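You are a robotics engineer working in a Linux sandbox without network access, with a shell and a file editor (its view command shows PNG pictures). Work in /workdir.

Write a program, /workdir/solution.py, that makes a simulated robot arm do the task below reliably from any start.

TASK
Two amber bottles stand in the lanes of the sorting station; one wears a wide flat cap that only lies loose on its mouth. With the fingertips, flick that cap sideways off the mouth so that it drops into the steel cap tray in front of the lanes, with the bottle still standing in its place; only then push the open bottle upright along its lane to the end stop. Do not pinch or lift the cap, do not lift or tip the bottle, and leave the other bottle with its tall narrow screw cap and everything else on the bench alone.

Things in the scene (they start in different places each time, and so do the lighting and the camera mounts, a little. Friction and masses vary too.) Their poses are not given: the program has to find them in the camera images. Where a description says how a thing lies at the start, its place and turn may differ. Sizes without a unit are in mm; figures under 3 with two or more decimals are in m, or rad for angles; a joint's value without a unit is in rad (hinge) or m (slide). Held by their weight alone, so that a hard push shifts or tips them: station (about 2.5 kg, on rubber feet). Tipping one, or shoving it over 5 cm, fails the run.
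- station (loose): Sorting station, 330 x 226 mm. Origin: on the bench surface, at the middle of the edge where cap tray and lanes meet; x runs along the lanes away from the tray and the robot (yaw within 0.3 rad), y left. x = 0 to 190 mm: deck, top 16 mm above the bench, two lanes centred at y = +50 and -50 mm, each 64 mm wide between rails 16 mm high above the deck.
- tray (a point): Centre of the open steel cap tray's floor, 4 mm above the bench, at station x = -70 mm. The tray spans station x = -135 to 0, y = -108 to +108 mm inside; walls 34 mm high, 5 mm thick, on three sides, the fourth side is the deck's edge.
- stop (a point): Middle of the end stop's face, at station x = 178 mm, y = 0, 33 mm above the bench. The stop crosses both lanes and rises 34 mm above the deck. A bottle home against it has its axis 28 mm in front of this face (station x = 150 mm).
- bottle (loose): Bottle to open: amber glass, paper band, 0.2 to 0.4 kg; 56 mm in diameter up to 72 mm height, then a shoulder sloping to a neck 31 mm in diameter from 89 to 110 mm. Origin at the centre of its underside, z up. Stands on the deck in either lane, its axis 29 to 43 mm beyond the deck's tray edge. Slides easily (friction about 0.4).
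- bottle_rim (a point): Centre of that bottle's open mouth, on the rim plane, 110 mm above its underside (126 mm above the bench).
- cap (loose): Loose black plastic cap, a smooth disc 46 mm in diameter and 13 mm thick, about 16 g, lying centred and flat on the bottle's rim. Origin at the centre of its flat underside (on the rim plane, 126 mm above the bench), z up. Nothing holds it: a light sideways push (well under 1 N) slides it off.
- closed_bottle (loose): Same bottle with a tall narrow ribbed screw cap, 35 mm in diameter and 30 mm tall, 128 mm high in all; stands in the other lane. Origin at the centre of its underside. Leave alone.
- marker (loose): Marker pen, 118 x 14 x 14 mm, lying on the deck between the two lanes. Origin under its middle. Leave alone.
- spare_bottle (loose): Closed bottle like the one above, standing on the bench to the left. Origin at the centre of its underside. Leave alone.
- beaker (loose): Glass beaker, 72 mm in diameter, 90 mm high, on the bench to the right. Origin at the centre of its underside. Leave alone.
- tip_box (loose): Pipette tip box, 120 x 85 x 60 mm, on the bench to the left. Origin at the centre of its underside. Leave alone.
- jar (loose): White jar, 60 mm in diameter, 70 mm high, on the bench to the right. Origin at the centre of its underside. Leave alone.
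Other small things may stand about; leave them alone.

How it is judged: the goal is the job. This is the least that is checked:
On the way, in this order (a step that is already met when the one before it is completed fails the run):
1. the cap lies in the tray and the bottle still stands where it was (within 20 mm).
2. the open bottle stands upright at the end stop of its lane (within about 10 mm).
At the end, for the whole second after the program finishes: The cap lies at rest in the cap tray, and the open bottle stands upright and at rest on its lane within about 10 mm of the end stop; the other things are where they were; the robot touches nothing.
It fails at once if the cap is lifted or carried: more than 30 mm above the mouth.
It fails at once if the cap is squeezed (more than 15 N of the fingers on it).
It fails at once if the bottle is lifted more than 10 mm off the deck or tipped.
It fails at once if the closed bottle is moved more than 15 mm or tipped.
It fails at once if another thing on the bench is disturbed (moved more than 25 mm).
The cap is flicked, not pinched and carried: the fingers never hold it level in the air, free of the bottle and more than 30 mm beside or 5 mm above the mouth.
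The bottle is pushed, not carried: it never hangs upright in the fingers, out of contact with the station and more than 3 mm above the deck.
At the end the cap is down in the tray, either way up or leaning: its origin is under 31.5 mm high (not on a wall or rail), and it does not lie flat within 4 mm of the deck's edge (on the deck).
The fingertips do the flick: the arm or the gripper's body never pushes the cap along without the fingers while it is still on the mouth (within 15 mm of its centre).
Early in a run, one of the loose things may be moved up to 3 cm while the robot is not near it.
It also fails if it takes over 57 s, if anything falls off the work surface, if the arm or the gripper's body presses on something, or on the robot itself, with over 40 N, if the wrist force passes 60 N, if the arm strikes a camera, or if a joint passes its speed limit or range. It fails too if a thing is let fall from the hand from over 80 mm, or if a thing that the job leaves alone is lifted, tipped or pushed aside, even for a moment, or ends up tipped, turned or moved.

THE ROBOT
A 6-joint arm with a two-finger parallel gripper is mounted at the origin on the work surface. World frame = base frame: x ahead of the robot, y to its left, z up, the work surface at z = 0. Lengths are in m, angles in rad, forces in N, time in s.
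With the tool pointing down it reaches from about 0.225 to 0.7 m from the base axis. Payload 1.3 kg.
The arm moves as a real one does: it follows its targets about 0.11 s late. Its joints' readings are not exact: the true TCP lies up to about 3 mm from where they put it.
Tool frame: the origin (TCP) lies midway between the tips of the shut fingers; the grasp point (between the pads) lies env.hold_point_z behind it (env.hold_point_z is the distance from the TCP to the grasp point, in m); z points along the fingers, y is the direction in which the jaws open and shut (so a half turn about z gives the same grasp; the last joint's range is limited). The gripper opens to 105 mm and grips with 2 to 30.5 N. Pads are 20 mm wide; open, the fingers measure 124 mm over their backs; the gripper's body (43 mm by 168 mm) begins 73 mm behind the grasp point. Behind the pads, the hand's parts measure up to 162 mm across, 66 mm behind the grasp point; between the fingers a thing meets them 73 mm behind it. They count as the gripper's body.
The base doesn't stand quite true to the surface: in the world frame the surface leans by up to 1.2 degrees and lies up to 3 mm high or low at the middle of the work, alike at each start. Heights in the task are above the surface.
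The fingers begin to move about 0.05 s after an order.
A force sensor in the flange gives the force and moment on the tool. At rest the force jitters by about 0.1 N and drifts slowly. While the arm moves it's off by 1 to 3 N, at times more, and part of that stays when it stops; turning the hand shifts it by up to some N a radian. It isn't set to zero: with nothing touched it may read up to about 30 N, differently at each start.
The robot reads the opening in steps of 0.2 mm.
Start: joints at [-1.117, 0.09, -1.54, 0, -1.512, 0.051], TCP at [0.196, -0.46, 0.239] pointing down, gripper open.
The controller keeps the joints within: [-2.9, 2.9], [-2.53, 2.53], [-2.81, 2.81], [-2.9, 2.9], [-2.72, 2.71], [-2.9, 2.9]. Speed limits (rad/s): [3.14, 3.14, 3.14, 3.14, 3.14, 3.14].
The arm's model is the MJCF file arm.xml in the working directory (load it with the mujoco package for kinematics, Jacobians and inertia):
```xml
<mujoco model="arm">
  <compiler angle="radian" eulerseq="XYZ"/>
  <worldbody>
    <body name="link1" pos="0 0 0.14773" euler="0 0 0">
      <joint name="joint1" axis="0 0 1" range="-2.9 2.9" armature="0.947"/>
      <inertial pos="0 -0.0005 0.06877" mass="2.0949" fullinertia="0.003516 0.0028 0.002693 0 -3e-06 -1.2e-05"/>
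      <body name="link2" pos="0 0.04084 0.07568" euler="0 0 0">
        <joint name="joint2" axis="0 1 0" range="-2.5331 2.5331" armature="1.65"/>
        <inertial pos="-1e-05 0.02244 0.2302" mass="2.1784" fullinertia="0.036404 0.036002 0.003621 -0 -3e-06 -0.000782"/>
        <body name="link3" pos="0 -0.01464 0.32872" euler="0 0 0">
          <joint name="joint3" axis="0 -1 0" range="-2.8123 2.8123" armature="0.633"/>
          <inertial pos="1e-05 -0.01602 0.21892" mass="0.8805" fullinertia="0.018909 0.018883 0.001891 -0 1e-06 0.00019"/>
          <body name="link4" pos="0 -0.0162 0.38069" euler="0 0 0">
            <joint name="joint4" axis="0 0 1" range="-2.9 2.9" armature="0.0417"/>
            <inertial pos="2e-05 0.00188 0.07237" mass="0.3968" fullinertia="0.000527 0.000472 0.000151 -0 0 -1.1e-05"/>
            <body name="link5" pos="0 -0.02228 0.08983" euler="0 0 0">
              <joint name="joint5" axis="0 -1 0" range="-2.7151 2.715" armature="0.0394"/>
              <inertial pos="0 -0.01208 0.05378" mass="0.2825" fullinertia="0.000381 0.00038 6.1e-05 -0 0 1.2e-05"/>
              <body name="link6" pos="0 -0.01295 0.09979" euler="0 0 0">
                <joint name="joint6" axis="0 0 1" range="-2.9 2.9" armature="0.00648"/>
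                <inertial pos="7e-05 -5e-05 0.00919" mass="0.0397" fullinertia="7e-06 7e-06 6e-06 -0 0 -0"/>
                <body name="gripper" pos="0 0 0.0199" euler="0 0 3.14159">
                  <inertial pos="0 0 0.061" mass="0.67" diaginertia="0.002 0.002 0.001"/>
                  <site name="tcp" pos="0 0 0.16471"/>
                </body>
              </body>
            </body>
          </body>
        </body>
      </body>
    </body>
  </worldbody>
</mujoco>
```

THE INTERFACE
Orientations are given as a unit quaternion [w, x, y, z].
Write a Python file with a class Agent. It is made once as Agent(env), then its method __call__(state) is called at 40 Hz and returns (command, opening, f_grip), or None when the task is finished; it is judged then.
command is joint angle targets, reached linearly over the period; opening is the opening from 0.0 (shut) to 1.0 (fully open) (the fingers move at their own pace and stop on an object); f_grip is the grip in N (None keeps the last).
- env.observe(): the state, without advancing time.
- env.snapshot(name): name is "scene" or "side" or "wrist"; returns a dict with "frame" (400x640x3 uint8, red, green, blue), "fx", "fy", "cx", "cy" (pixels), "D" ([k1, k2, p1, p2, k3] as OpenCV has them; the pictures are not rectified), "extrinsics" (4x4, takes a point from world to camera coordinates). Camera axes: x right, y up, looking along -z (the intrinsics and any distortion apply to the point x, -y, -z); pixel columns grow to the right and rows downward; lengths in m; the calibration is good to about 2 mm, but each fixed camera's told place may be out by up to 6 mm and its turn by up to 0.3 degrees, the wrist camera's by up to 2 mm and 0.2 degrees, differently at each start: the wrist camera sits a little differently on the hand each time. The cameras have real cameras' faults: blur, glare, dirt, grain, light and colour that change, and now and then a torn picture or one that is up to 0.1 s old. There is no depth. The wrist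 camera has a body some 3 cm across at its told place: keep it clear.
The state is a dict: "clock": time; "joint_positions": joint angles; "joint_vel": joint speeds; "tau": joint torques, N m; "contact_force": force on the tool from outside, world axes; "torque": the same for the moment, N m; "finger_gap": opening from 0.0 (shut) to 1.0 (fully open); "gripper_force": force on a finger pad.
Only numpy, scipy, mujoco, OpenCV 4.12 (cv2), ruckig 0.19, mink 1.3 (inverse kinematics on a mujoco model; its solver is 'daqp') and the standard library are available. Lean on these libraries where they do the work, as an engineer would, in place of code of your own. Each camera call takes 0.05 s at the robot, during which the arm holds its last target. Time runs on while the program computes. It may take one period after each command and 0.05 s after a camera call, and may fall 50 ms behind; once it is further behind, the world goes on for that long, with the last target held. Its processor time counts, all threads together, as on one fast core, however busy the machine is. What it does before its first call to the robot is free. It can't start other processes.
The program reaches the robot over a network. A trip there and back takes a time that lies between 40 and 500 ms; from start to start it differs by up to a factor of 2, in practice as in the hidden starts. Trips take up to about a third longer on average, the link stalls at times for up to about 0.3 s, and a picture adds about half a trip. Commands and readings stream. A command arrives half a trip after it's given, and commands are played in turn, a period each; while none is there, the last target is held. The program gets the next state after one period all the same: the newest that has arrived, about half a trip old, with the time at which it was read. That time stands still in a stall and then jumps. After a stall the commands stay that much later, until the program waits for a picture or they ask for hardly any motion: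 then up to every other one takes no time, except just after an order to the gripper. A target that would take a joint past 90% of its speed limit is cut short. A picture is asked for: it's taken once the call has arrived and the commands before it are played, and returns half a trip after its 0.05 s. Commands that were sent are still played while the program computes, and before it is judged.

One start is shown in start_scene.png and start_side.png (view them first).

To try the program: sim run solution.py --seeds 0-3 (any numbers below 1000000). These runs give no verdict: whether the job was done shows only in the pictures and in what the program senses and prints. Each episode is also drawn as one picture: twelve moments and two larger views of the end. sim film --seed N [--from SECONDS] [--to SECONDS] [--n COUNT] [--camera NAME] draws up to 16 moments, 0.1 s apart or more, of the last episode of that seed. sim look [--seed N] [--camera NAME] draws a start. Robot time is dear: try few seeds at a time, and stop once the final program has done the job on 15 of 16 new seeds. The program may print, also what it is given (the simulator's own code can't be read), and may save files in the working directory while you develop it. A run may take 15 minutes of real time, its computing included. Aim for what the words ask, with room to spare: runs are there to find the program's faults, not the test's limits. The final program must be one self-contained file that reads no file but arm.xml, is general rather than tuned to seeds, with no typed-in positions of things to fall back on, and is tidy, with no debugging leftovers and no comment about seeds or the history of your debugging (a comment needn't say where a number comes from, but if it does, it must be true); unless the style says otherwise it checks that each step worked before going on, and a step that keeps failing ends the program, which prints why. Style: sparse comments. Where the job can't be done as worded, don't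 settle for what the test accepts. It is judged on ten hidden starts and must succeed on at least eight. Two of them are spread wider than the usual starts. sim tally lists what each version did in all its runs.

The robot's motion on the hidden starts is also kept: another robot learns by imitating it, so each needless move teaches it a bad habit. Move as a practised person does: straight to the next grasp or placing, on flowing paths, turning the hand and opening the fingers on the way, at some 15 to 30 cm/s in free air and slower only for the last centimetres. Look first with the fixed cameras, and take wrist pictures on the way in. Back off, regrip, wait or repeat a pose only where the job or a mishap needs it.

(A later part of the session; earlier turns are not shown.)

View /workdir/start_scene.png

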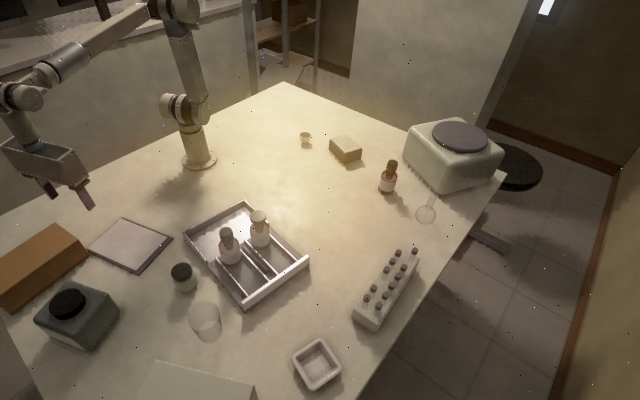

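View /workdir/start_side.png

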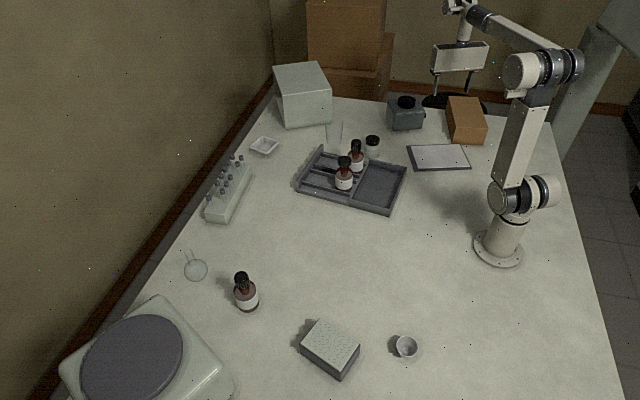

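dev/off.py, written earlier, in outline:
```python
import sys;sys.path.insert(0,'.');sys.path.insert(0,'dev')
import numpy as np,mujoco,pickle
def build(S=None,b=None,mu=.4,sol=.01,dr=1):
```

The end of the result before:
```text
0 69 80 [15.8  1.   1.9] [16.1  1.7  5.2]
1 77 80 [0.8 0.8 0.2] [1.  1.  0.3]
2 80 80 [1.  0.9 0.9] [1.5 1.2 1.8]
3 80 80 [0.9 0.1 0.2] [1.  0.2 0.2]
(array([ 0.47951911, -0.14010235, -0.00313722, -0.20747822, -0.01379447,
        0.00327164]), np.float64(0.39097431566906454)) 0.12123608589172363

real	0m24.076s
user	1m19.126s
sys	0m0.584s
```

```bash
cd /workdir; sed -n '1,75p;240,460p' solution.py; sim run solution.py --seeds 100-107
```

```text
"""Flick the loose cap off its bottle into the tray, then push the bottle to the end stop.

A station pose is (x, y, z, yaw, pitch, roll) in the world. A hand pose is
(x, y, z, yaw, lean) in the station's frame. Units are m, rad, s and N.
"""
import cv2
import mink
import mujoco
import numpy as np
import ruckig
from scipy.interpolate import BPoly
from scipy.optimize import minimize
from scipy.spatial.transform import Rotation

cv2.setNumThreads(1)

DT = 0.025
JOINT_SPEED = 0.88 * 3.14
GRIP = 10.0
TRIES = 3
BOTTLE_CLARITY = 0.15

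LANES = (-0.05, 0.05)
DECK_Z, SHOULDER_Z, RIM_Z = 0.016, 0.088, 0.126
BOTTLE_R, NECK_R, CAP_R = 0.028, 0.0155, 0.023
HOME_X = 0.150
FLAT_CAP = (0.0224, 0.013, 0.139)  # outline radius, thickness, height of the top
SCREW_CAP = (0.0172, 0.030, 0.144)
FALLEN_CAP = (0.0224, 0.013, 0.017)

FINGER = 0.0085  # from the TCP to the back of a shut finger
LOOK = np.array([0.10, 0.0, 0.23, 0.0, 0.0])
FLICK_Z = RIM_Z + 0.0075  # the tips sag about 1.5 mm in the stroke
FLICK_SPEED, RUN_UP = 0.32, 0.035
LEAD_IN, LEAD_SPEED = 0.006, 0.02
PUSH_Z, PUSH_LEAN, PUSH_FORCE, SEAT = 0.043, 0.44, 15.0, 0.0015


def mirrored(*edges):
    return [(x0, s * y0, x1, s * y1, z, s * sign) for x0, y0, x1, y1, z, sign in edges for s in (1, -1)]


# Station edges: (x0, y0, x1, y1, z, sign of the brightness step across it, or 0 for either).
COARSE_EDGES = [
    (-.140, -.113, -.140, .113, .002, 0), (.190, -.113, .190, .113, .002, 0),
    (0, -.108, 0, .108, .016, 0), (-.1375, -.110, -.1375, .110, .033, 0),
    (.178, -.113, .178, .113, .050, 0), (.190, -.113, .190, .113, .050, 0),
] + mirrored(
    (-.140, .113, .190, .113, .002, 0), (0, .113, .178, .113, .016, 0),
    (-.1375, .1105, 0, .1105, .033, 0), (.06, .0845, .178, .0845, .033, 0), (.06, .0155, .178, .0155, .033, 0))
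FINE_EDGES = [
    (-.140, -.110, -.140, .110, .034, 0), (-.135, -.105, -.135, .105, .034, 0), (0, -.105, 0, .105, .016, 0),
    (.178, -.110, .178, .110, .050, 0), (.190, -.110, .190, .110, .050, 0),
] + mirrored(
    (-.135, .108, 0, .108, .034, 0), (-.135, .113, 0, .113, .034, 0),
    (.07, .013, .175, .013, .032, 1), (.07, .018, .175, .018, .032, -1),
    (.07, .082, .175, .082, .032, 1), (.07, .087, .175, .087, .032, -1))

ANGLES = np.linspace(0, 2 * np.pi, 48, endpoint=False)
ACROSS_LANE = np.linspace(-0.007, 0.007, 15)
RING = np.c_[np.cos(ANGLES), np.sin(ANGLES), np.zeros_like(ANGLES)]


class Failure(Exception):
    pass


def turn(station):
    yaw, pitch, roll = station[3:]
    return cv2.Rodrigues(np.array([0, 0, yaw]))[0] @ cv2.Rodrigues(np.array([roll, pitch, 0]))[0]


def to_world(station, points):
    return np.asarray(points) @ turn(station).T + station[:3]

        self.down = self.down * [-1, -1, 1]

    def hand_pose(self, station, joints):
        self.configuration.update(joints)
        tcp = self.configuration.get_transform_frame_to_world("tcp", "site")
        yaw, pitch, _ = Rotation.from_matrix(turn(station).T @ tcp.rotation().as_matrix() @ self.down).as_euler("ZYX")
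        return np.r_[to_station(station, tcp.translation()), yaw, -pitch]

    def joints(self, station, pose, near, iterations=3):
        rotation = turn(station) @ Rotation.from_euler("ZY", [pose[3], -pose[4]]).as_matrix() @ self.down
        self.task.set_target(mink.SE3.from_rotation_and_translation(mink.SO3.from_matrix(rotation), to_world(station, pose[:3])))
        self.configuration.update(near)
        for _ in range(iterations):
            step = mink.solve_ik(self.configuration, [self.task], 1.0, "daqp", damping=1e-5)
            self.configuration.integrate_inplace(step, 1.0)
        return self.configuration.q.copy()


def straight(start, goal, speed=0.3):
    length = max(np.linalg.norm(goal[:3] - start[:3]), 0.2 * np.abs(goal[3:] - start[3:]).max(), 1e-4)
    request, profile = ruckig.InputParameter(1), ruckig.Trajectory(1)
    request.current_position, request.target_position = [0.0], [length]
    request.max_velocity, request.max_acceleration, request.max_jerk = [speed], [0.9], [5.0]
    ruckig.Ruckig(1).calculate(request, profile)
    times = np.linspace(0, profile.duration, int(profile.duration / DT) + 2)[1:]
    return [start + (goal - start) * profile.at_time(t)[0][0] / length for t in times]


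def curve(start, *legs):
    """Smooth path from rest through legs of (duration, pose, velocity)."""
    times = np.cumsum([0] + [leg[0] for leg in legs])
    knots = [(start, 0)] + [leg[1:] for leg in legs]
    spline = BPoly.from_derivatives(times, [[np.array(p), np.zeros(5) + v, np.zeros(5)] for p, v in knots])
    return spline(np.minimum(np.arange(DT, times[-1] + DT, DT), times[-1]))


def along(x=0.0, z=0.0, lean=0.0):
    return np.array([x, 0, z, 0, lean])


class Agent:
    def __init__(self, env):
        self.env = env
        self.arm = Arm()
        self.script = self.run()
        self.state = self.target = self.station = self.empty_tray = None

    def __call__(self, state):
        self.state = state
        if self.target is None:
            self.target = np.array(state["joint_positions"])
        try:
            next(self.script)
        except StopIteration:
            return None
        except Failure as reason:
            print(f"Stopped: {reason}")
            return None
        return self.target, 0.0, GRIP

    def run(self):
        self.survey()
        bottle = yield from self.uncap()
        yield from self.send_home(bottle)
        print("The cap is in the tray and the bottle is at the stop.")

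    @property
    def pose(self):
        return self.arm.hand_pose(self.station, self.target)

    def follow(self, path, max_force=np.inf):
        """Play a path of hand poses; returns False if it was cut short by force."""
        at_rest = np.array(self.state["contact_force"])
        for pose in path:
            if np.linalg.norm(self.state["contact_force"] - at_rest) > max_force:
                return False
            step = self.arm.joints(self.station, pose, self.target) - self.target
            parts = max(1, int(np.ceil(np.abs(step).max() / (JOINT_SPEED * DT))))
            for _ in range(parts):
                self.target = self.target + step / parts
                yield
        return True

    def hold(self, seconds):
        for _ in range(round(seconds / DT)):
            yield

    def look(self, camera):
        return View(self.env.snapshot(camera))

    def survey(self):
        for _ in range(TRIES):
            views = [self.look("scene"), self.look("side")]
            self.station, quality = search_station(views, (0.5, 0), 0.26, np.arange(-0.48, 0.49, 0.04), 0.004)
            if quality > 0.22:
                self.empty_tray = views[1]
                if np.arctan2(self.station[1], self.station[0]) - self.station[3] > 0.5:
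                    self.arm.swap_camera_side()  # keeps the last joint within its range
                return
        raise Failure("the fixed cameras do not show the station")

    def locate_cap(self):
        """Measure the station and the loose cap from above the lanes, shifting the view if glare or dirt spoils it."""
        for attempt, shift in enumerate((0, -0.04, 0.03, -0.02)):
            if attempt:
                yield from self.follow(straight(self.pose, LOOK + along(shift, 0.01)))
            yield from self.hold(0.15)
            view = self.look("wrist")
            rough, _ = search_station([view], self.station, 0.05, self.station[3] + np.linspace(-0.15, 0.15, 11), 0.003)
            station, quality = fit_station(view, rough)
            on_bench = abs(station[2]) < 0.01 and np.abs(station[4:]).max() < 0.04
            flat = [find_cap(view, station, lane, FLAT_CAP) for lane in LANES]
            screw = [find_cap(view, station, lane, SCREW_CAP) for lane in LANES]
            votes = [flat[i][1] + screw[1 - i][1] for i in (0, 1)]
            cap, contrast = flat[np.argmax(votes)]
            if on_bench and quality > 0.2 and contrast > 0.12 and abs(votes[0] - votes[1]) > 0.08:
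                self.station = station
                return cap
        raise Failure("the wrist camera does not show the station and the loose cap clearly")

    def flick(self, cap, height):
        """Swing the back of the shut fingers through the cap, just above the rim, toward the tray."""
        contact = np.array([cap[0] + CAP_R + FINGER, cap[1], height, 0, 0])
        q = self.arm.joints(self.station, contact, self.target, 8)
        rates = (self.arm.joints(self.station, contact + along(0.01), q) - q) / 0.01
        speed = FLICK_SPEED + 5 * max(0, cap[0] - 0.038)  # a bottle farther from the tray needs a longer throw
        speed = min(speed, 0.9 * JOINT_SPEED / np.abs(rates).max())
        start = self.pose
        descent = max(0.5, np.linalg.norm((contact + along(RUN_UP) - start)[:3]) / 0.15)
        # The slow lead-in lets the servos take up the reversed joint friction, or the stroke would sag onto the rim.
        yield from self.follow(curve(
            start,
            (descent, contact + along(RUN_UP + LEAD_IN), along(-LEAD_SPEED)),
            (LEAD_IN / LEAD_SPEED, contact + along(RUN_UP), along(-LEAD_SPEED)),
            (2 * (RUN_UP - 0.015) / (speed + LEAD_SPEED), contact + along(0.015), along(-speed)),
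            (0.055 / speed, contact - along(0.04), along(-speed)),
            (0.09 / speed, contact - along(0.085), 0)))

    def check_flick(self, cap):
        """Returns where the opened bottle stands, or None if the cap is still on it."""
        lane = nearest_lane(cap)
        in_tray, spots = False, {}
        for attempt in range(2 * TRIES):
            yield from self.hold(0.3)
            view = self.look("wrist")
            bottle, clarity = find_open_bottle(view, self.station, lane)
            standing = clarity > BOTTLE_CLARITY and abs(bottle[0] - cap[0]) < 0.02
            in_tray = in_tray or self.cap_in_tray(view, "wrist", spots)
            if not in_tray and find_cap(view, self.station, lane, FLAT_CAP)[1] > max(0.2, clarity):
                return None
            if not in_tray and attempt > 0:
                in_tray = self.cap_in_tray(self.look("side"), "side", spots)
            if in_tray and standing:
                return bottle
        raise Failure("the cap is not to be seen in the tray" if standing else "the bottle no longer stands in its place")

    def cap_in_tray(self, view, camera, spots):
        """A cap that does not lie flat counts once it has stayed put since this camera's last picture."""
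        if find_flat_cap_in_tray(view, self.station)[1] > 0.2:
            return True
        spot, contrast = find_dark_spot_in_tray(view, self.station, self.empty_tray if camera == "side" else None)
        before, spots[camera] = spots.get(camera), spot
        return contrast > 0.33 and before is not None and np.linalg.norm(spot - before) < 0.015

    def uncap(self):
        yield from self.follow(straight(self.pose, LOOK))
        for attempt in range(TRIES):
            if attempt:
                yield from self.follow(curve(
                    self.pose, (0.45, self.pose + along(0.01, 0.05), along(0.1, 0.17)), (0.8, LOOK, 0)))
            cap = yield from self.locate_cap()
            yield from self.flick(cap, FLICK_Z - 0.002 * attempt)
            bottle = yield from self.check_flick(cap)
            if bottle is not None:
                return bottle
        raise Failure("the cap stays on the bottle")

    def push(self, bottle):
        """Drop in behind the bottle, leaning the hand clear of its neck, push it low down and withdraw."""
        reach = BOTTLE_R + FINGER * np.cos(PUSH_LEAN)
        contact = np.array([bottle[0] - reach, bottle[1], PUSH_Z, 0, PUSH_LEAN])
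        home = np.array([HOME_X + SEAT - reach, nearest_lane(bottle), PUSH_Z, 0, PUSH_LEAN])
        legs = [(0.6, contact + along(-0.018, 0.018, -0.05), along(0, -0.11, 0.35)),
                (0.4, contact - along(0.003), along(0.05))]
        travel = home[0] - contact[0]
        if travel > 0.04:
            legs += [(0.2, contact + along(0.008), along(0.07)),
                     ((travel - 0.016) / 0.11, home - along(0.008), along(0.04)), (0.4, home, 0)]
        else:
            legs += [((travel + 0.003) / 0.025, home, 0)]
        free = yield from self.follow(curve(self.pose, *legs), PUSH_FORCE)
        end = home if free else self.arm.hand_pose(self.station, self.state["joint_positions"])
        yield from self.follow(curve(
            self.pose,
            (0.4, end + along(-0.018, 0.014), along(-0.06, 0.12)),
            (0.65, end + along(-0.035, 0.11, -0.25), 0)))

    def locate_bottle(self, lane):
        for _ in range(TRIES):
            yield from self.hold(0.15)
            bottle, clarity = find_open_bottle(self.look("wrist"), self.station, lane)
            if clarity > BOTTLE_CLARITY:
                return bottle
        raise Failure("the bottle is not to be seen upright in its lane")

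    def send_home(self, bottle):
        lane = nearest_lane(bottle)
        for _ in range(TRIES):
            yield from self.push(bottle)
            bottle = yield from self.locate_bottle(lane)
            if bottle[0] > HOME_X - 0.007:
                return
        raise Failure(f"the bottle stays {1000 * (HOME_X - bottle[0]):.0f} mm short of the stop")
seed 100: ran (11.85 s, 0.23 s of it while the program computed)
  peaks (forces smoothed over 0.04 s; joint_speed as a share of its limit): {'wrist_N': 1.41, 'joint_speed': 0.41}
  printed:
    The cap is in the tray and the bottle is at the stop.
seed 101: ran (11.52 s, 0.22 s of it while the program computed)
  peaks (forces smoothed over 0.04 s; joint_speed as a share of its limit): {'wrist_N': 3.34, 'joint_speed': 0.44}
  printed:
    The cap is in the tray and the bottle is at the stop.
seed 102: ran (11.81 s, 0.16 s of it while the program computed)
  peaks (forces smoothed over 0.04 s; joint_speed as a share of its limit): {'wrist_N': 7.02, 'joint_speed': 0.47}
  printed:
    The cap is in the tray and the bottle is at the stop.
seed 103: ran (12.46 s, 0.23 s of it while the program computed)
  peaks (forces smoothed over 0.04 s; joint_speed as a share of its limit): {'wrist_N': 1.68, 'joint_speed': 0.45}
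  printed:
    The cap is in the tray and the bottle is at the stop.
seed 104: ran (12.07 s, 0.26 s of it while the program computed)
  peaks (forces smoothed over 0.04 s; joint_speed as a share of its limit): {'wrist_N': 4.24, 'joint_speed': 0.47}
  printed:
    The cap is in the tray and the bottle is at the stop.
seed 105: ran (13.18 s, 0.27 s of it while the program computed)
  peaks (forces smoothed over 0.04 s; joint_speed as a share of its limit): {'wrist_N': 1.34, 'joint_speed': 0.47}
  printed:
    The cap is in the tray and the bottle is at the stop.
seed 106: ran (12.42 s, 0.24 s of it while the program computed)
  peaks (forces smoothed over 0.04 s; joint_speed as a share of its limit): {'wrist_N': 4.1, 'joint_speed': 0.48}
  printed:
    The cap is in the tray and the bottle is at the stop.
seed 107: ran (12.32 s, 0.25 s of it while the program computed)
  peaks (forces smoothed over 0.04 s; joint_speed as a share of its limit): {'wrist_N': 2.48, 'joint_speed': 0.44}
  printed:
    The cap is in the tray and the bottle is at the stop.
seed 100 drawn, picture: /workdir/pics/film_25_100.png
seed 101 drawn, picture: /workdir/pics/film_25_101.png
seed 102 drawn, picture: /workdir/pics/film_25_102.png
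seed 103 drawn, picture: /workdir/pics/film_25_103.png
seed 104 drawn, picture: /workdir/pics/film_25_104.png
seed 105 drawn, picture: /workdir/pics/film_25_105.png
seed 106 drawn, picture: /workdir/pics/film_25_106.png
seed 107 drawn, picture: /workdir/pics/film_25_107.png
8 run
```

```bash
cd /workdir; cat > dev/ends.py <<'E'
import sys,cv2,numpy as np
R=[]
for f in sys.argv[1:]:
    im=cv2.imread(f)[675:];R.append(np.hstack([cv2.resize(im[:,:600],(480,360),interpolation=cv2.INTER_AREA),cv2.resize(im[110:350,740:1060],(480,360),interpolation=cv2.INTER_CUBIC)]))
cv2.imwrite('pics/t.png',np.vstack([np.hstack(R[i:i+2]) for i in range(0,len(R),2)]))
E
python dev/ends.py pics/film_25_10?.png
```

View /workdir/pics/t.png

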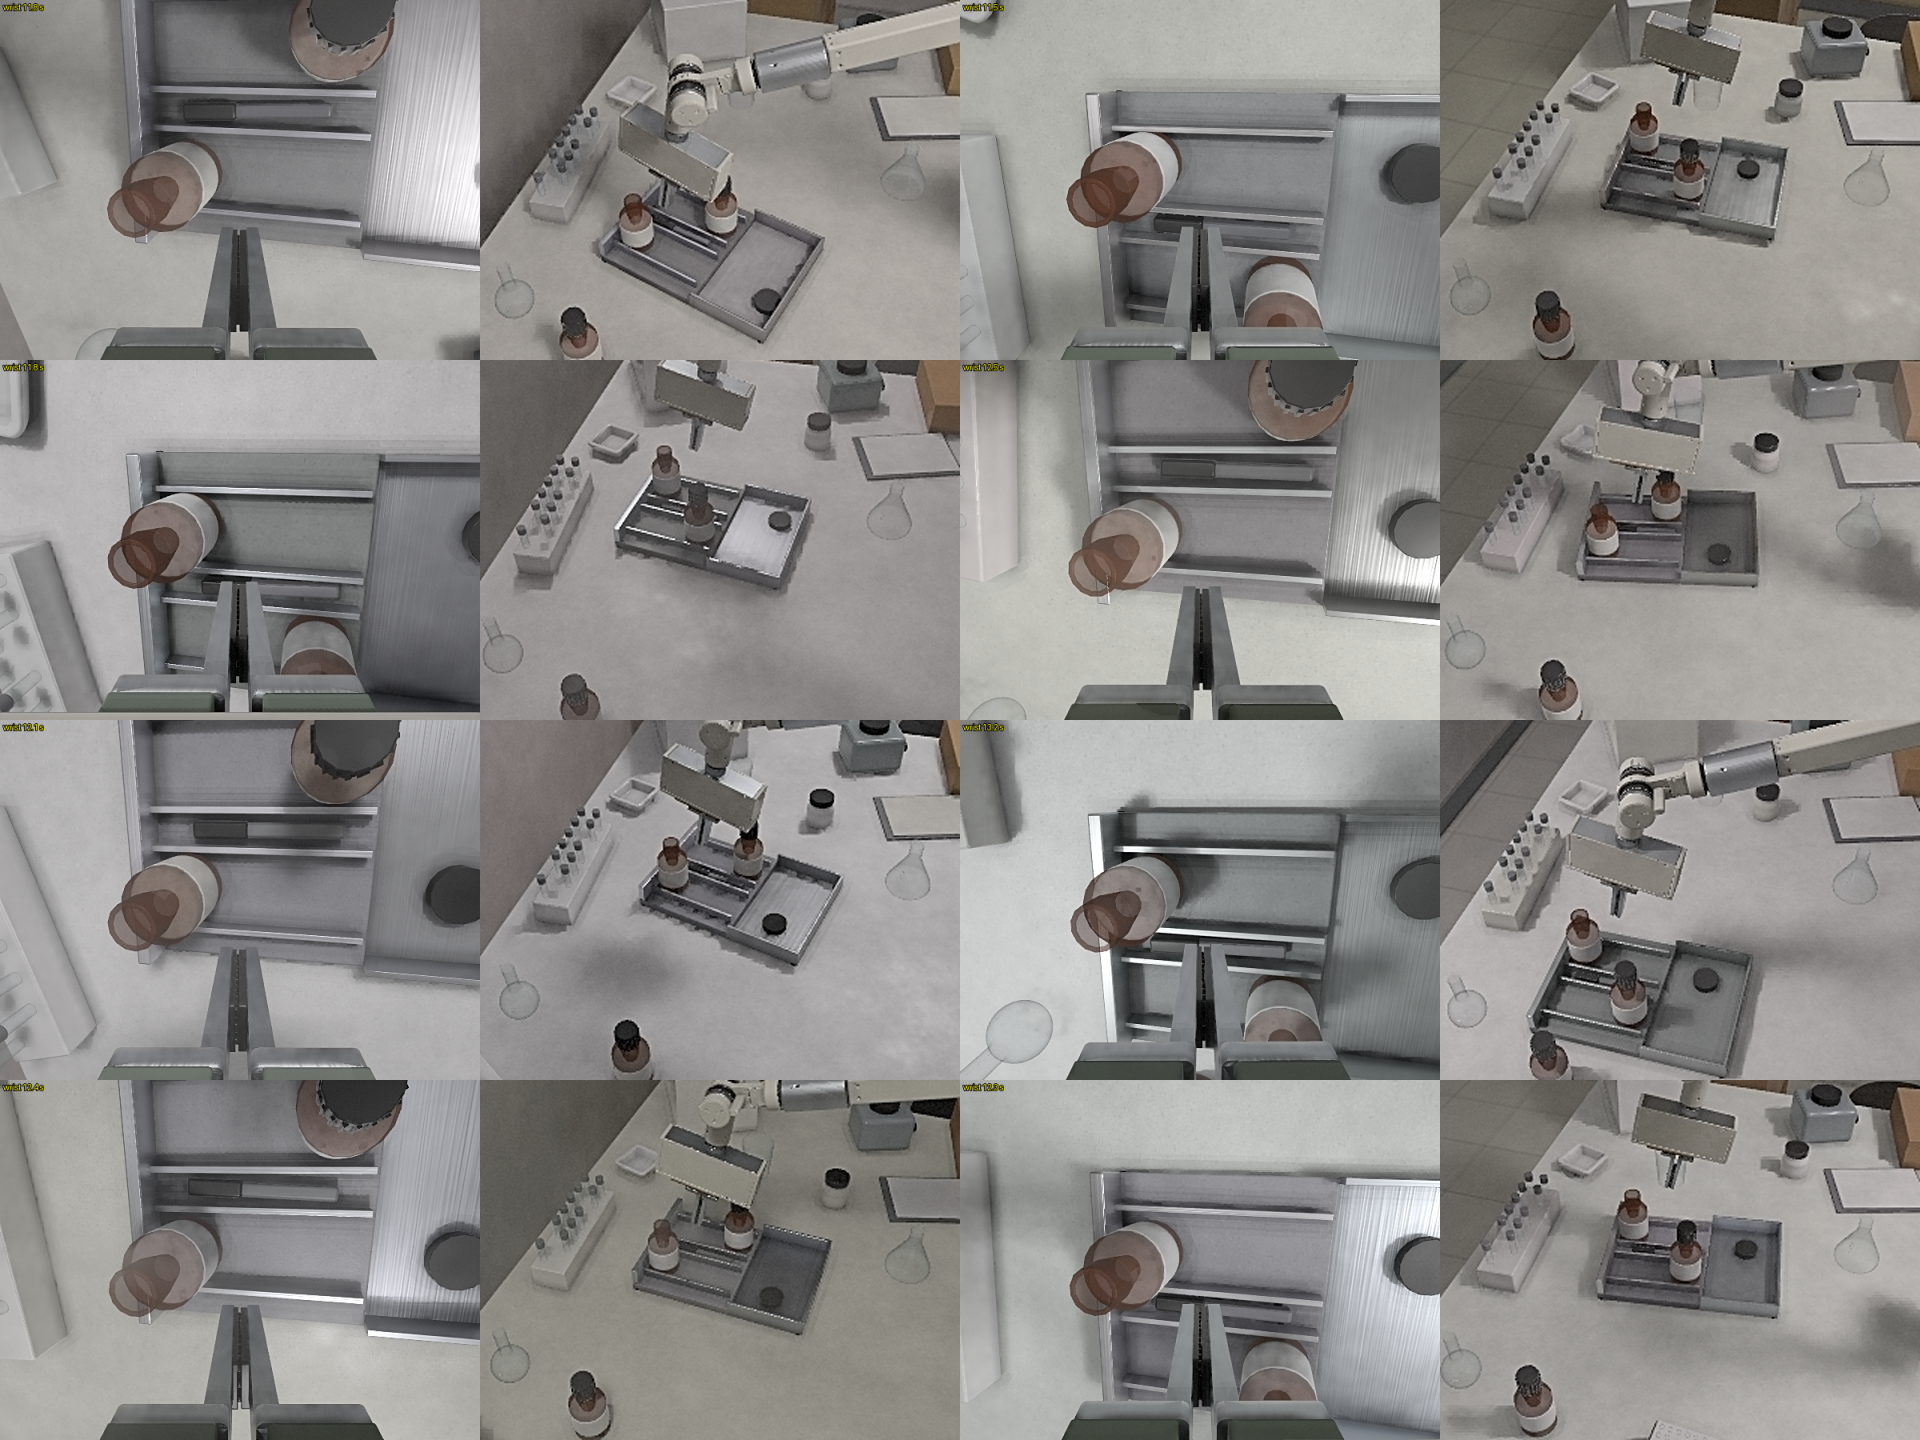

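```bash
cd /workdir; sed -i 's/^DECK_Z, SHOULDER_Z, RIM_Z = 0.016, 0.088, 0.126/SHOULDER_Z, RIM_Z = 0.088, 0.126/' solution.py; grep -c DECK_Z solution.py; sim film --seed 100 --from 5.3 --to 6.8 --n 16 --camera wrist; sim run solution.py --seeds 108-115; python dev/ends.py $(ls pics/film_*_10[89].png pics/film_*_11[0-5].png); sim tally
```

View /workdir/pics/t.png

View /workdir/pics/part_4_100.png

```text
0
picture: /workdir/pics/part_4_100.png
seed 108: ran (11.69 s, 0.26 s of it while the program computed)
  peaks (forces smoothed over 0.04 s; joint_speed as a share of its limit): {'wrist_N': 7.15, 'joint_speed': 0.49}
  printed:
    The cap is in the tray and the bottle is at the stop.
seed 109: ran (11.62 s, 0.23 s of it while the program computed)
  peaks (forces smoothed over 0.04 s; joint_speed as a share of its limit): {'wrist_N': 1.41, 'joint_speed': 0.46}
  printed:
    The cap is in the tray and the bottle is at the stop.
seed 110: ran (11.83 s, 0.19 s of it while the program computed)
  peaks (forces smoothed over 0.04 s; joint_speed as a share of its limit): {'wrist_N': 6.78, 'joint_speed': 0.46}
  printed:
    The cap is in the tray and the bottle is at the stop.
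seed 111: ran (11.63 s, 0.25 s of it while the program computed)
  peaks (forces smoothed over 0.04 s; joint_speed as a share of its limit): {'wrist_N': 1.35, 'joint_speed': 0.46}
  printed:
    The cap is in the tray and the bottle is at the stop.
seed 112: ran (12.11 s, 0.23 s of it while the program computed)
  peaks (forces smoothed over 0.04 s; joint_speed as a share of its limit): {'wrist_N': 1.33, 'joint_speed': 0.42}
  printed:
    The cap is in the tray and the bottle is at the stop.
seed 113: ran (11.34 s, 0.21 s of it while the program computed)
  peaks (forces smoothed over 0.04 s; joint_speed as a share of its limit): {'wrist_N': 1.32, 'joint_speed': 0.42}
  printed:
    The cap is in the tray and the bottle is at the stop.
seed 114: ran (11.02 s, 0.17 s of it while the program computed)
  peaks (forces smoothed over 0.04 s; joint_speed as a share of its limit): {'wrist_N': 3.78, 'joint_speed': 0.45}
  printed:
    The cap is in the tray and the bottle is at the stop.
seed 115: ran (11.83 s, 0.23 s of it while the program computed)
  peaks (forces smoothed over 0.04 s; joint_speed as a share of its limit): {'wrist_N': 6.38, 'joint_speed': 0.42}
  printed:
    The cap is in the tray and the bottle is at the stop.
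seed 108 drawn, picture: /workdir/pics/film_33_108.png
seed 109 drawn, picture: /workdir/pics/film_33_109.png
seed 110 drawn, picture: /workdir/pics/film_33_110.png
seed 111 drawn, picture: /workdir/pics/film_33_111.png
seed 112 drawn, picture: /workdir/pics/film_33_112.png
seed 113 drawn, picture: /workdir/pics/film_33_113.png
seed 114 drawn, picture: /workdir/pics/film_33_114.png
seed 115 drawn, picture: /workdir/pics/film_33_115.png
8 run
version 1, dev/probe.py: 1 runs, on seeds 0; peak wrist force 0 N, highest fall 0 mm, largest shift of a thing to be left alone 0 mm
version 2, dev/collect.py: 4 runs, on seeds 1-4; peak wrist force 2 N, highest fall 0 mm, largest shift of a thing to be left alone 0 mm
version 3, dev/logged.py: 2 runs, on seeds 5-6; peak wrist force 44 N, highest fall 74 mm, largest shift of a thing to be left alone 0 mm
version 4, dev/air_run.py: 1 runs, on seeds 6; peak wrist force 2 N, highest fall 0 mm, largest shift of a thing to be left alone 0 mm
version 5, dev/logged.py: 4 runs, on seeds 1-2,5,7; peak wrist force 2 N, highest fall 79 mm, largest shift of a thing to be left alone 0 mm
version 6, dev/logged.py: 4 runs, on seeds 8-11; peak wrist force 8 N, highest fall 78 mm, largest shift of a thing to be left alone 0 mm
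version 7, dev/forced.py: 1 runs, on seeds 3; peak wrist force 7 N, highest fall 74 mm, largest shift of a thing to be left alone 0 mm
version 8, solution.py: 8 runs, on seeds 100-107; peak wrist force 7 N, highest fall 77 mm, largest shift of a thing to be left alone 0 mm
version 9, solution.py as it stands: 8 runs, on seeds 108-115; peak wrist force 7 N, highest fall 76 mm, largest shift of a thing to be left alone 0 mm
```

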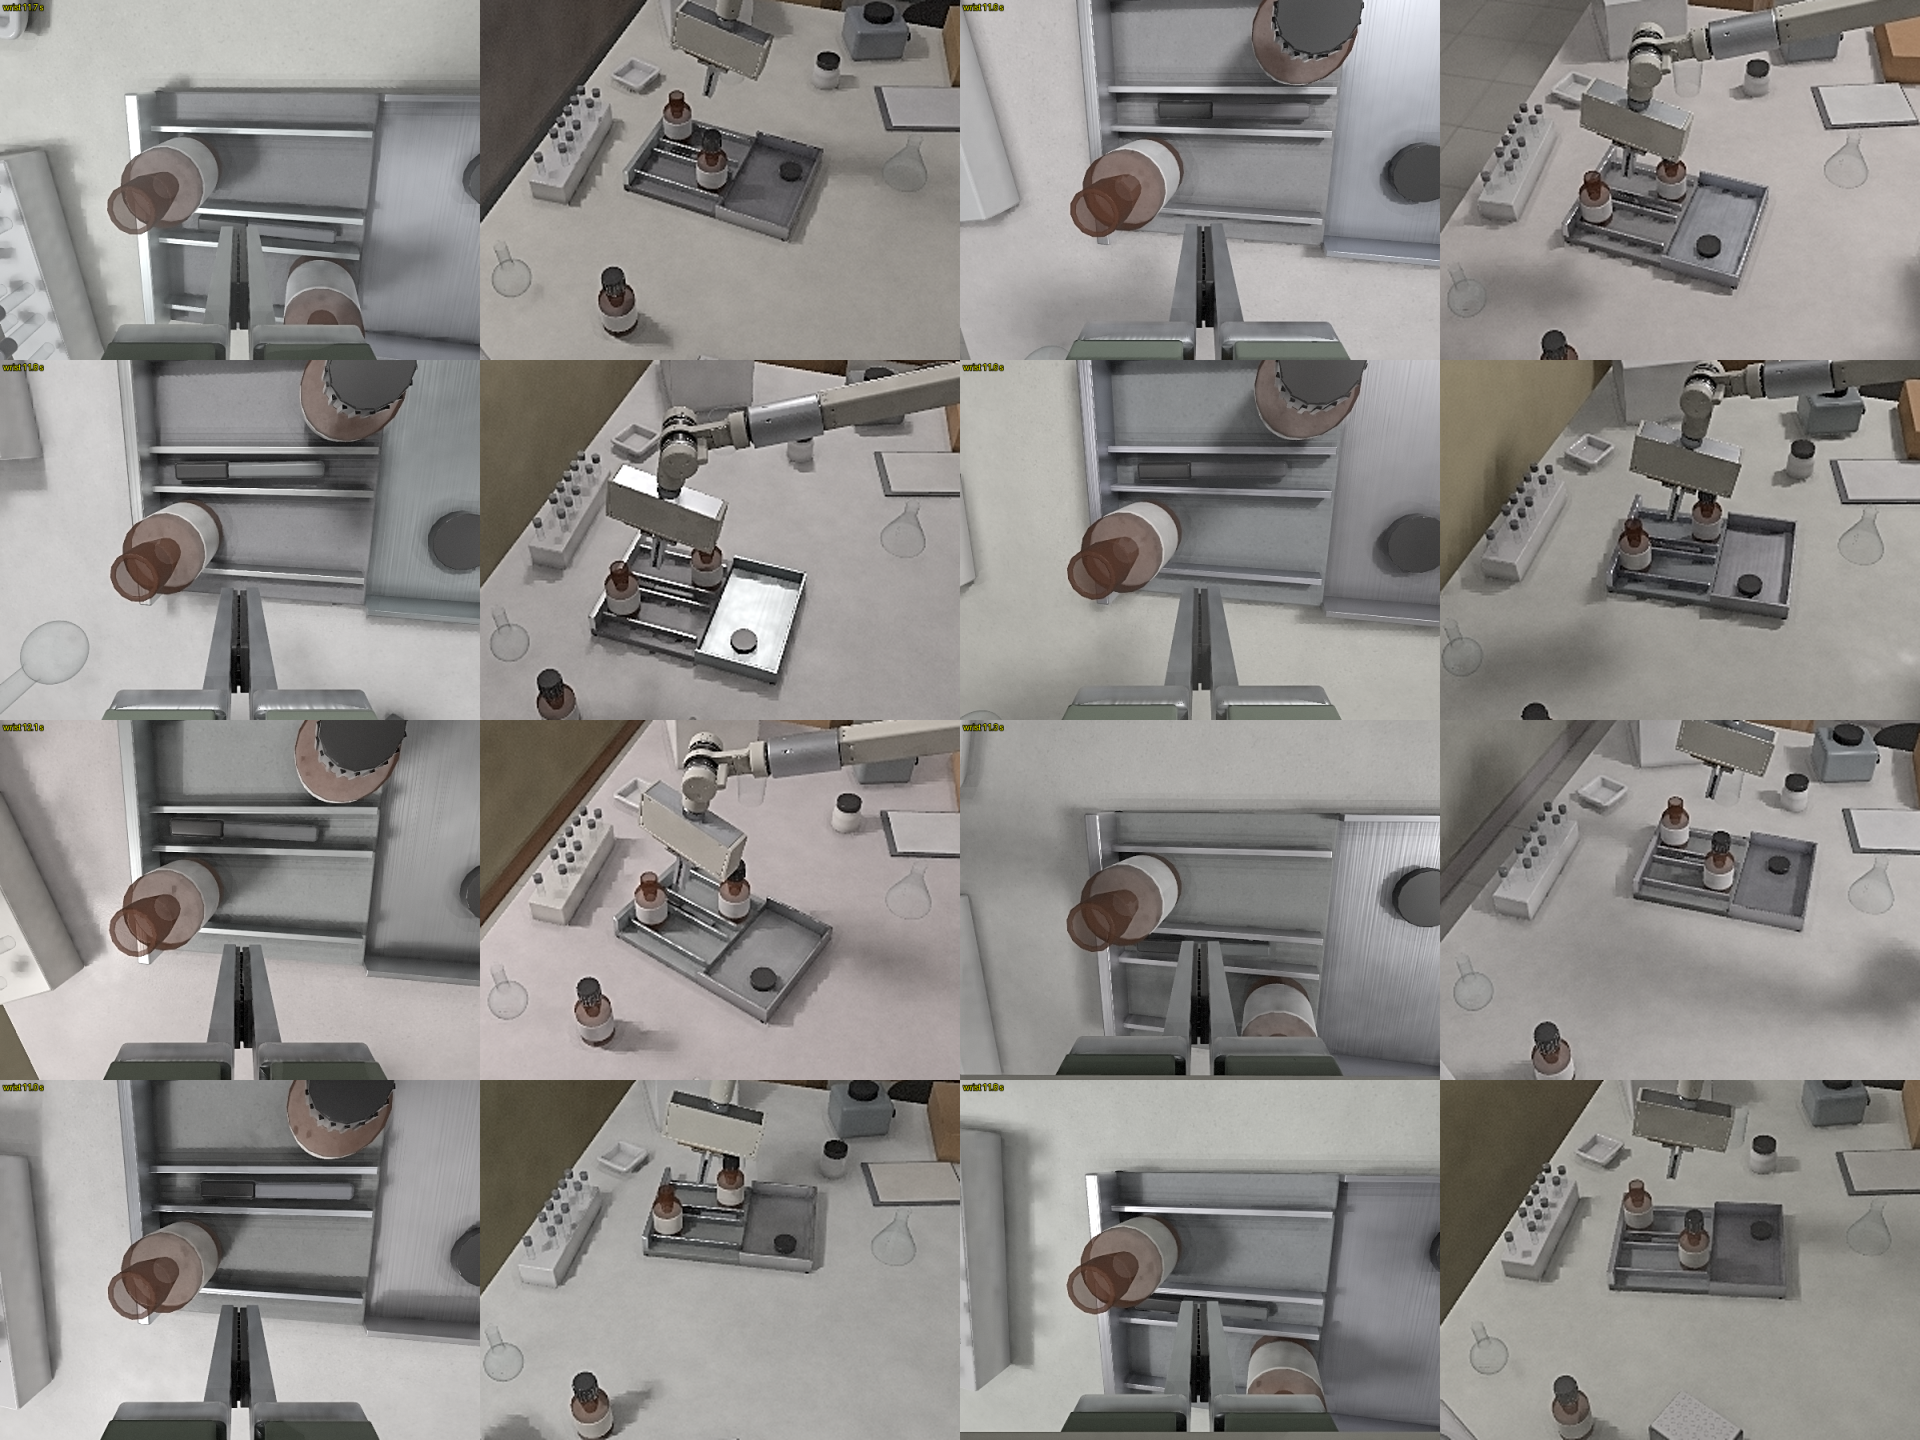

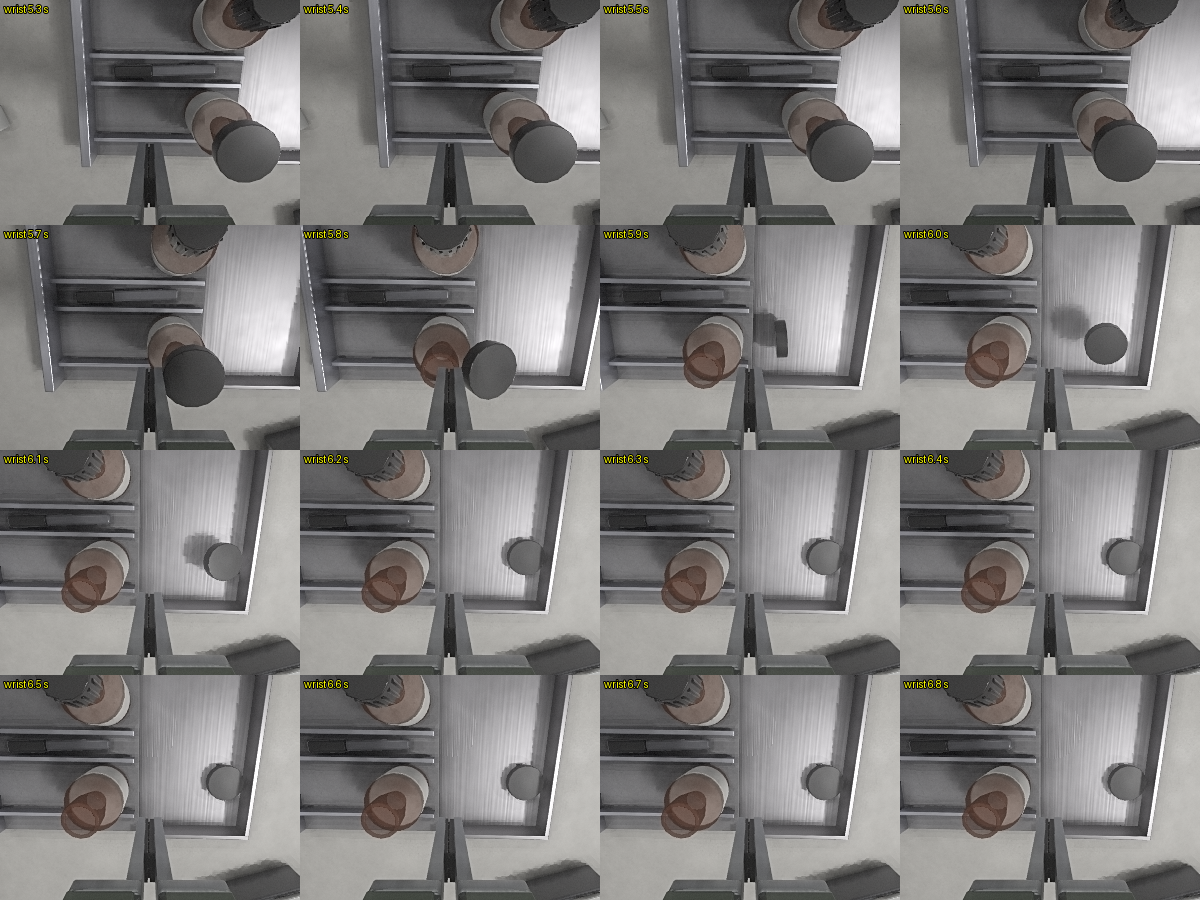

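```bash
cd /workdir; cat > dev/u.py <<'E'
from off import *
import off,solution as so
from multiprocessing import Pool
Q0=np.array([-1.117,0.09,-1.54,0,-1.512,0.051]);step=mujoco.mj_step
def one(args):
    seed,v=args;so.FLICK_SPEED=v
    g=np.random.default_rng(seed);S=np.array([g.uniform(.46,.55),g.uniform(-.14,.14),0,g.uniform(-.3,.3),0,0]);b=np.array([g.uniform(.029,.043),g.choice([-.05,.05])])
    a=so.Agent(None);a.state=dict(contact_force=np.zeros(3));a.station=S;a.target=Q0.copy()
    for _ in a.follow(so.straight(a.pose,so.LOOK)):pass
    U=[a.target]*5
    for _ in a.flick(b,so.FLICK_Z):U.append(a.target)
    U+=[a.target]*30;m=build(S,b,g.uniform(.25,.6),.005,1);L=[];cg=m.body('cap').geomadr[0];fg=m.body('gripper').geomadr[0]
    def st(m,d):
        step(m,d);o=[sum(c)-cg for c in d.contact.geom if cg in c];L.append((d.geom_xpos[cg,2],fg in o,any(k!=fg for k in o),d.qvel[14]))
    mujoco.mj_step=st;_,d=sim(m,np.array(U));L=np.array(L);k=np.nonzero(L[:,1])[0][-1];free=(L[:,1]+L[:,2])==0
    e=np.diff(np.r_[0,free,0]);fall=max(L[i,0]-L[j-1,0] for i,j in zip(np.nonzero(e>0)[0],np.nonzero(e<0)[0]))
    c=so.to_station(S,d.body('cap').xpos)
    return np.array([L[k,0],fall,L[:,3].min()**2/19.62,c[0]])*1e3
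with Pool(4) as p:
    for v in (.12,.18,.24,.32,.42,.52):
        R=np.array(p.map(one,[(i,v) for i in range(20)]));print(v,'[z at last finger touch, longest free fall, impact height, final x] min',R.min(0),'mean',R.mean(0),'max',R.max(0))
E
python dev/u.py
```

```text
0.12 [z at last finger touch, longest free fall, impact height, final x] min [128.3  43.8  85.1 -80.1] mean [131.   61.7  93.6 -54.1] max [132.   86.2  99.7 -40.6]
0.18 [z at last finger touch, longest free fall, impact height, final x] min [129.8  86.   93.2 -79.4] mean [131.5  94.9  99.4 -56.4] max [132.3 100.8 104.  -30.2]
0.24 [z at last finger touch, longest free fall, impact height, final x] min [129.9  89.2 101.2 -84.6] mean [131.8  98.8 103.  -59.1] max [132.5 102.8 104.3 -37.7]
0.32 [z at last finger touch, longest free fall, impact height, final x] min [130.2  96.  101.6 -92.9] mean [132.   99.6 103.2 -69. ] max [132.6 102.2 104.4 -40.4]
0.42 [z at last finger touch, longest free fall, impact height, final x] min [ 129.    95.7  103.  -112. ] mean [132.  102.  104.  -95.1] max [132.7 104.2 105.  -67.9]
0.52 [z at last finger touch, longest free fall, impact height, final x] min [ 129.2   99.6  103.  -111.6] mean [ 131.5  102.   104.5 -100.5] max [132.7 105.9 106.6 -45.5]
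```

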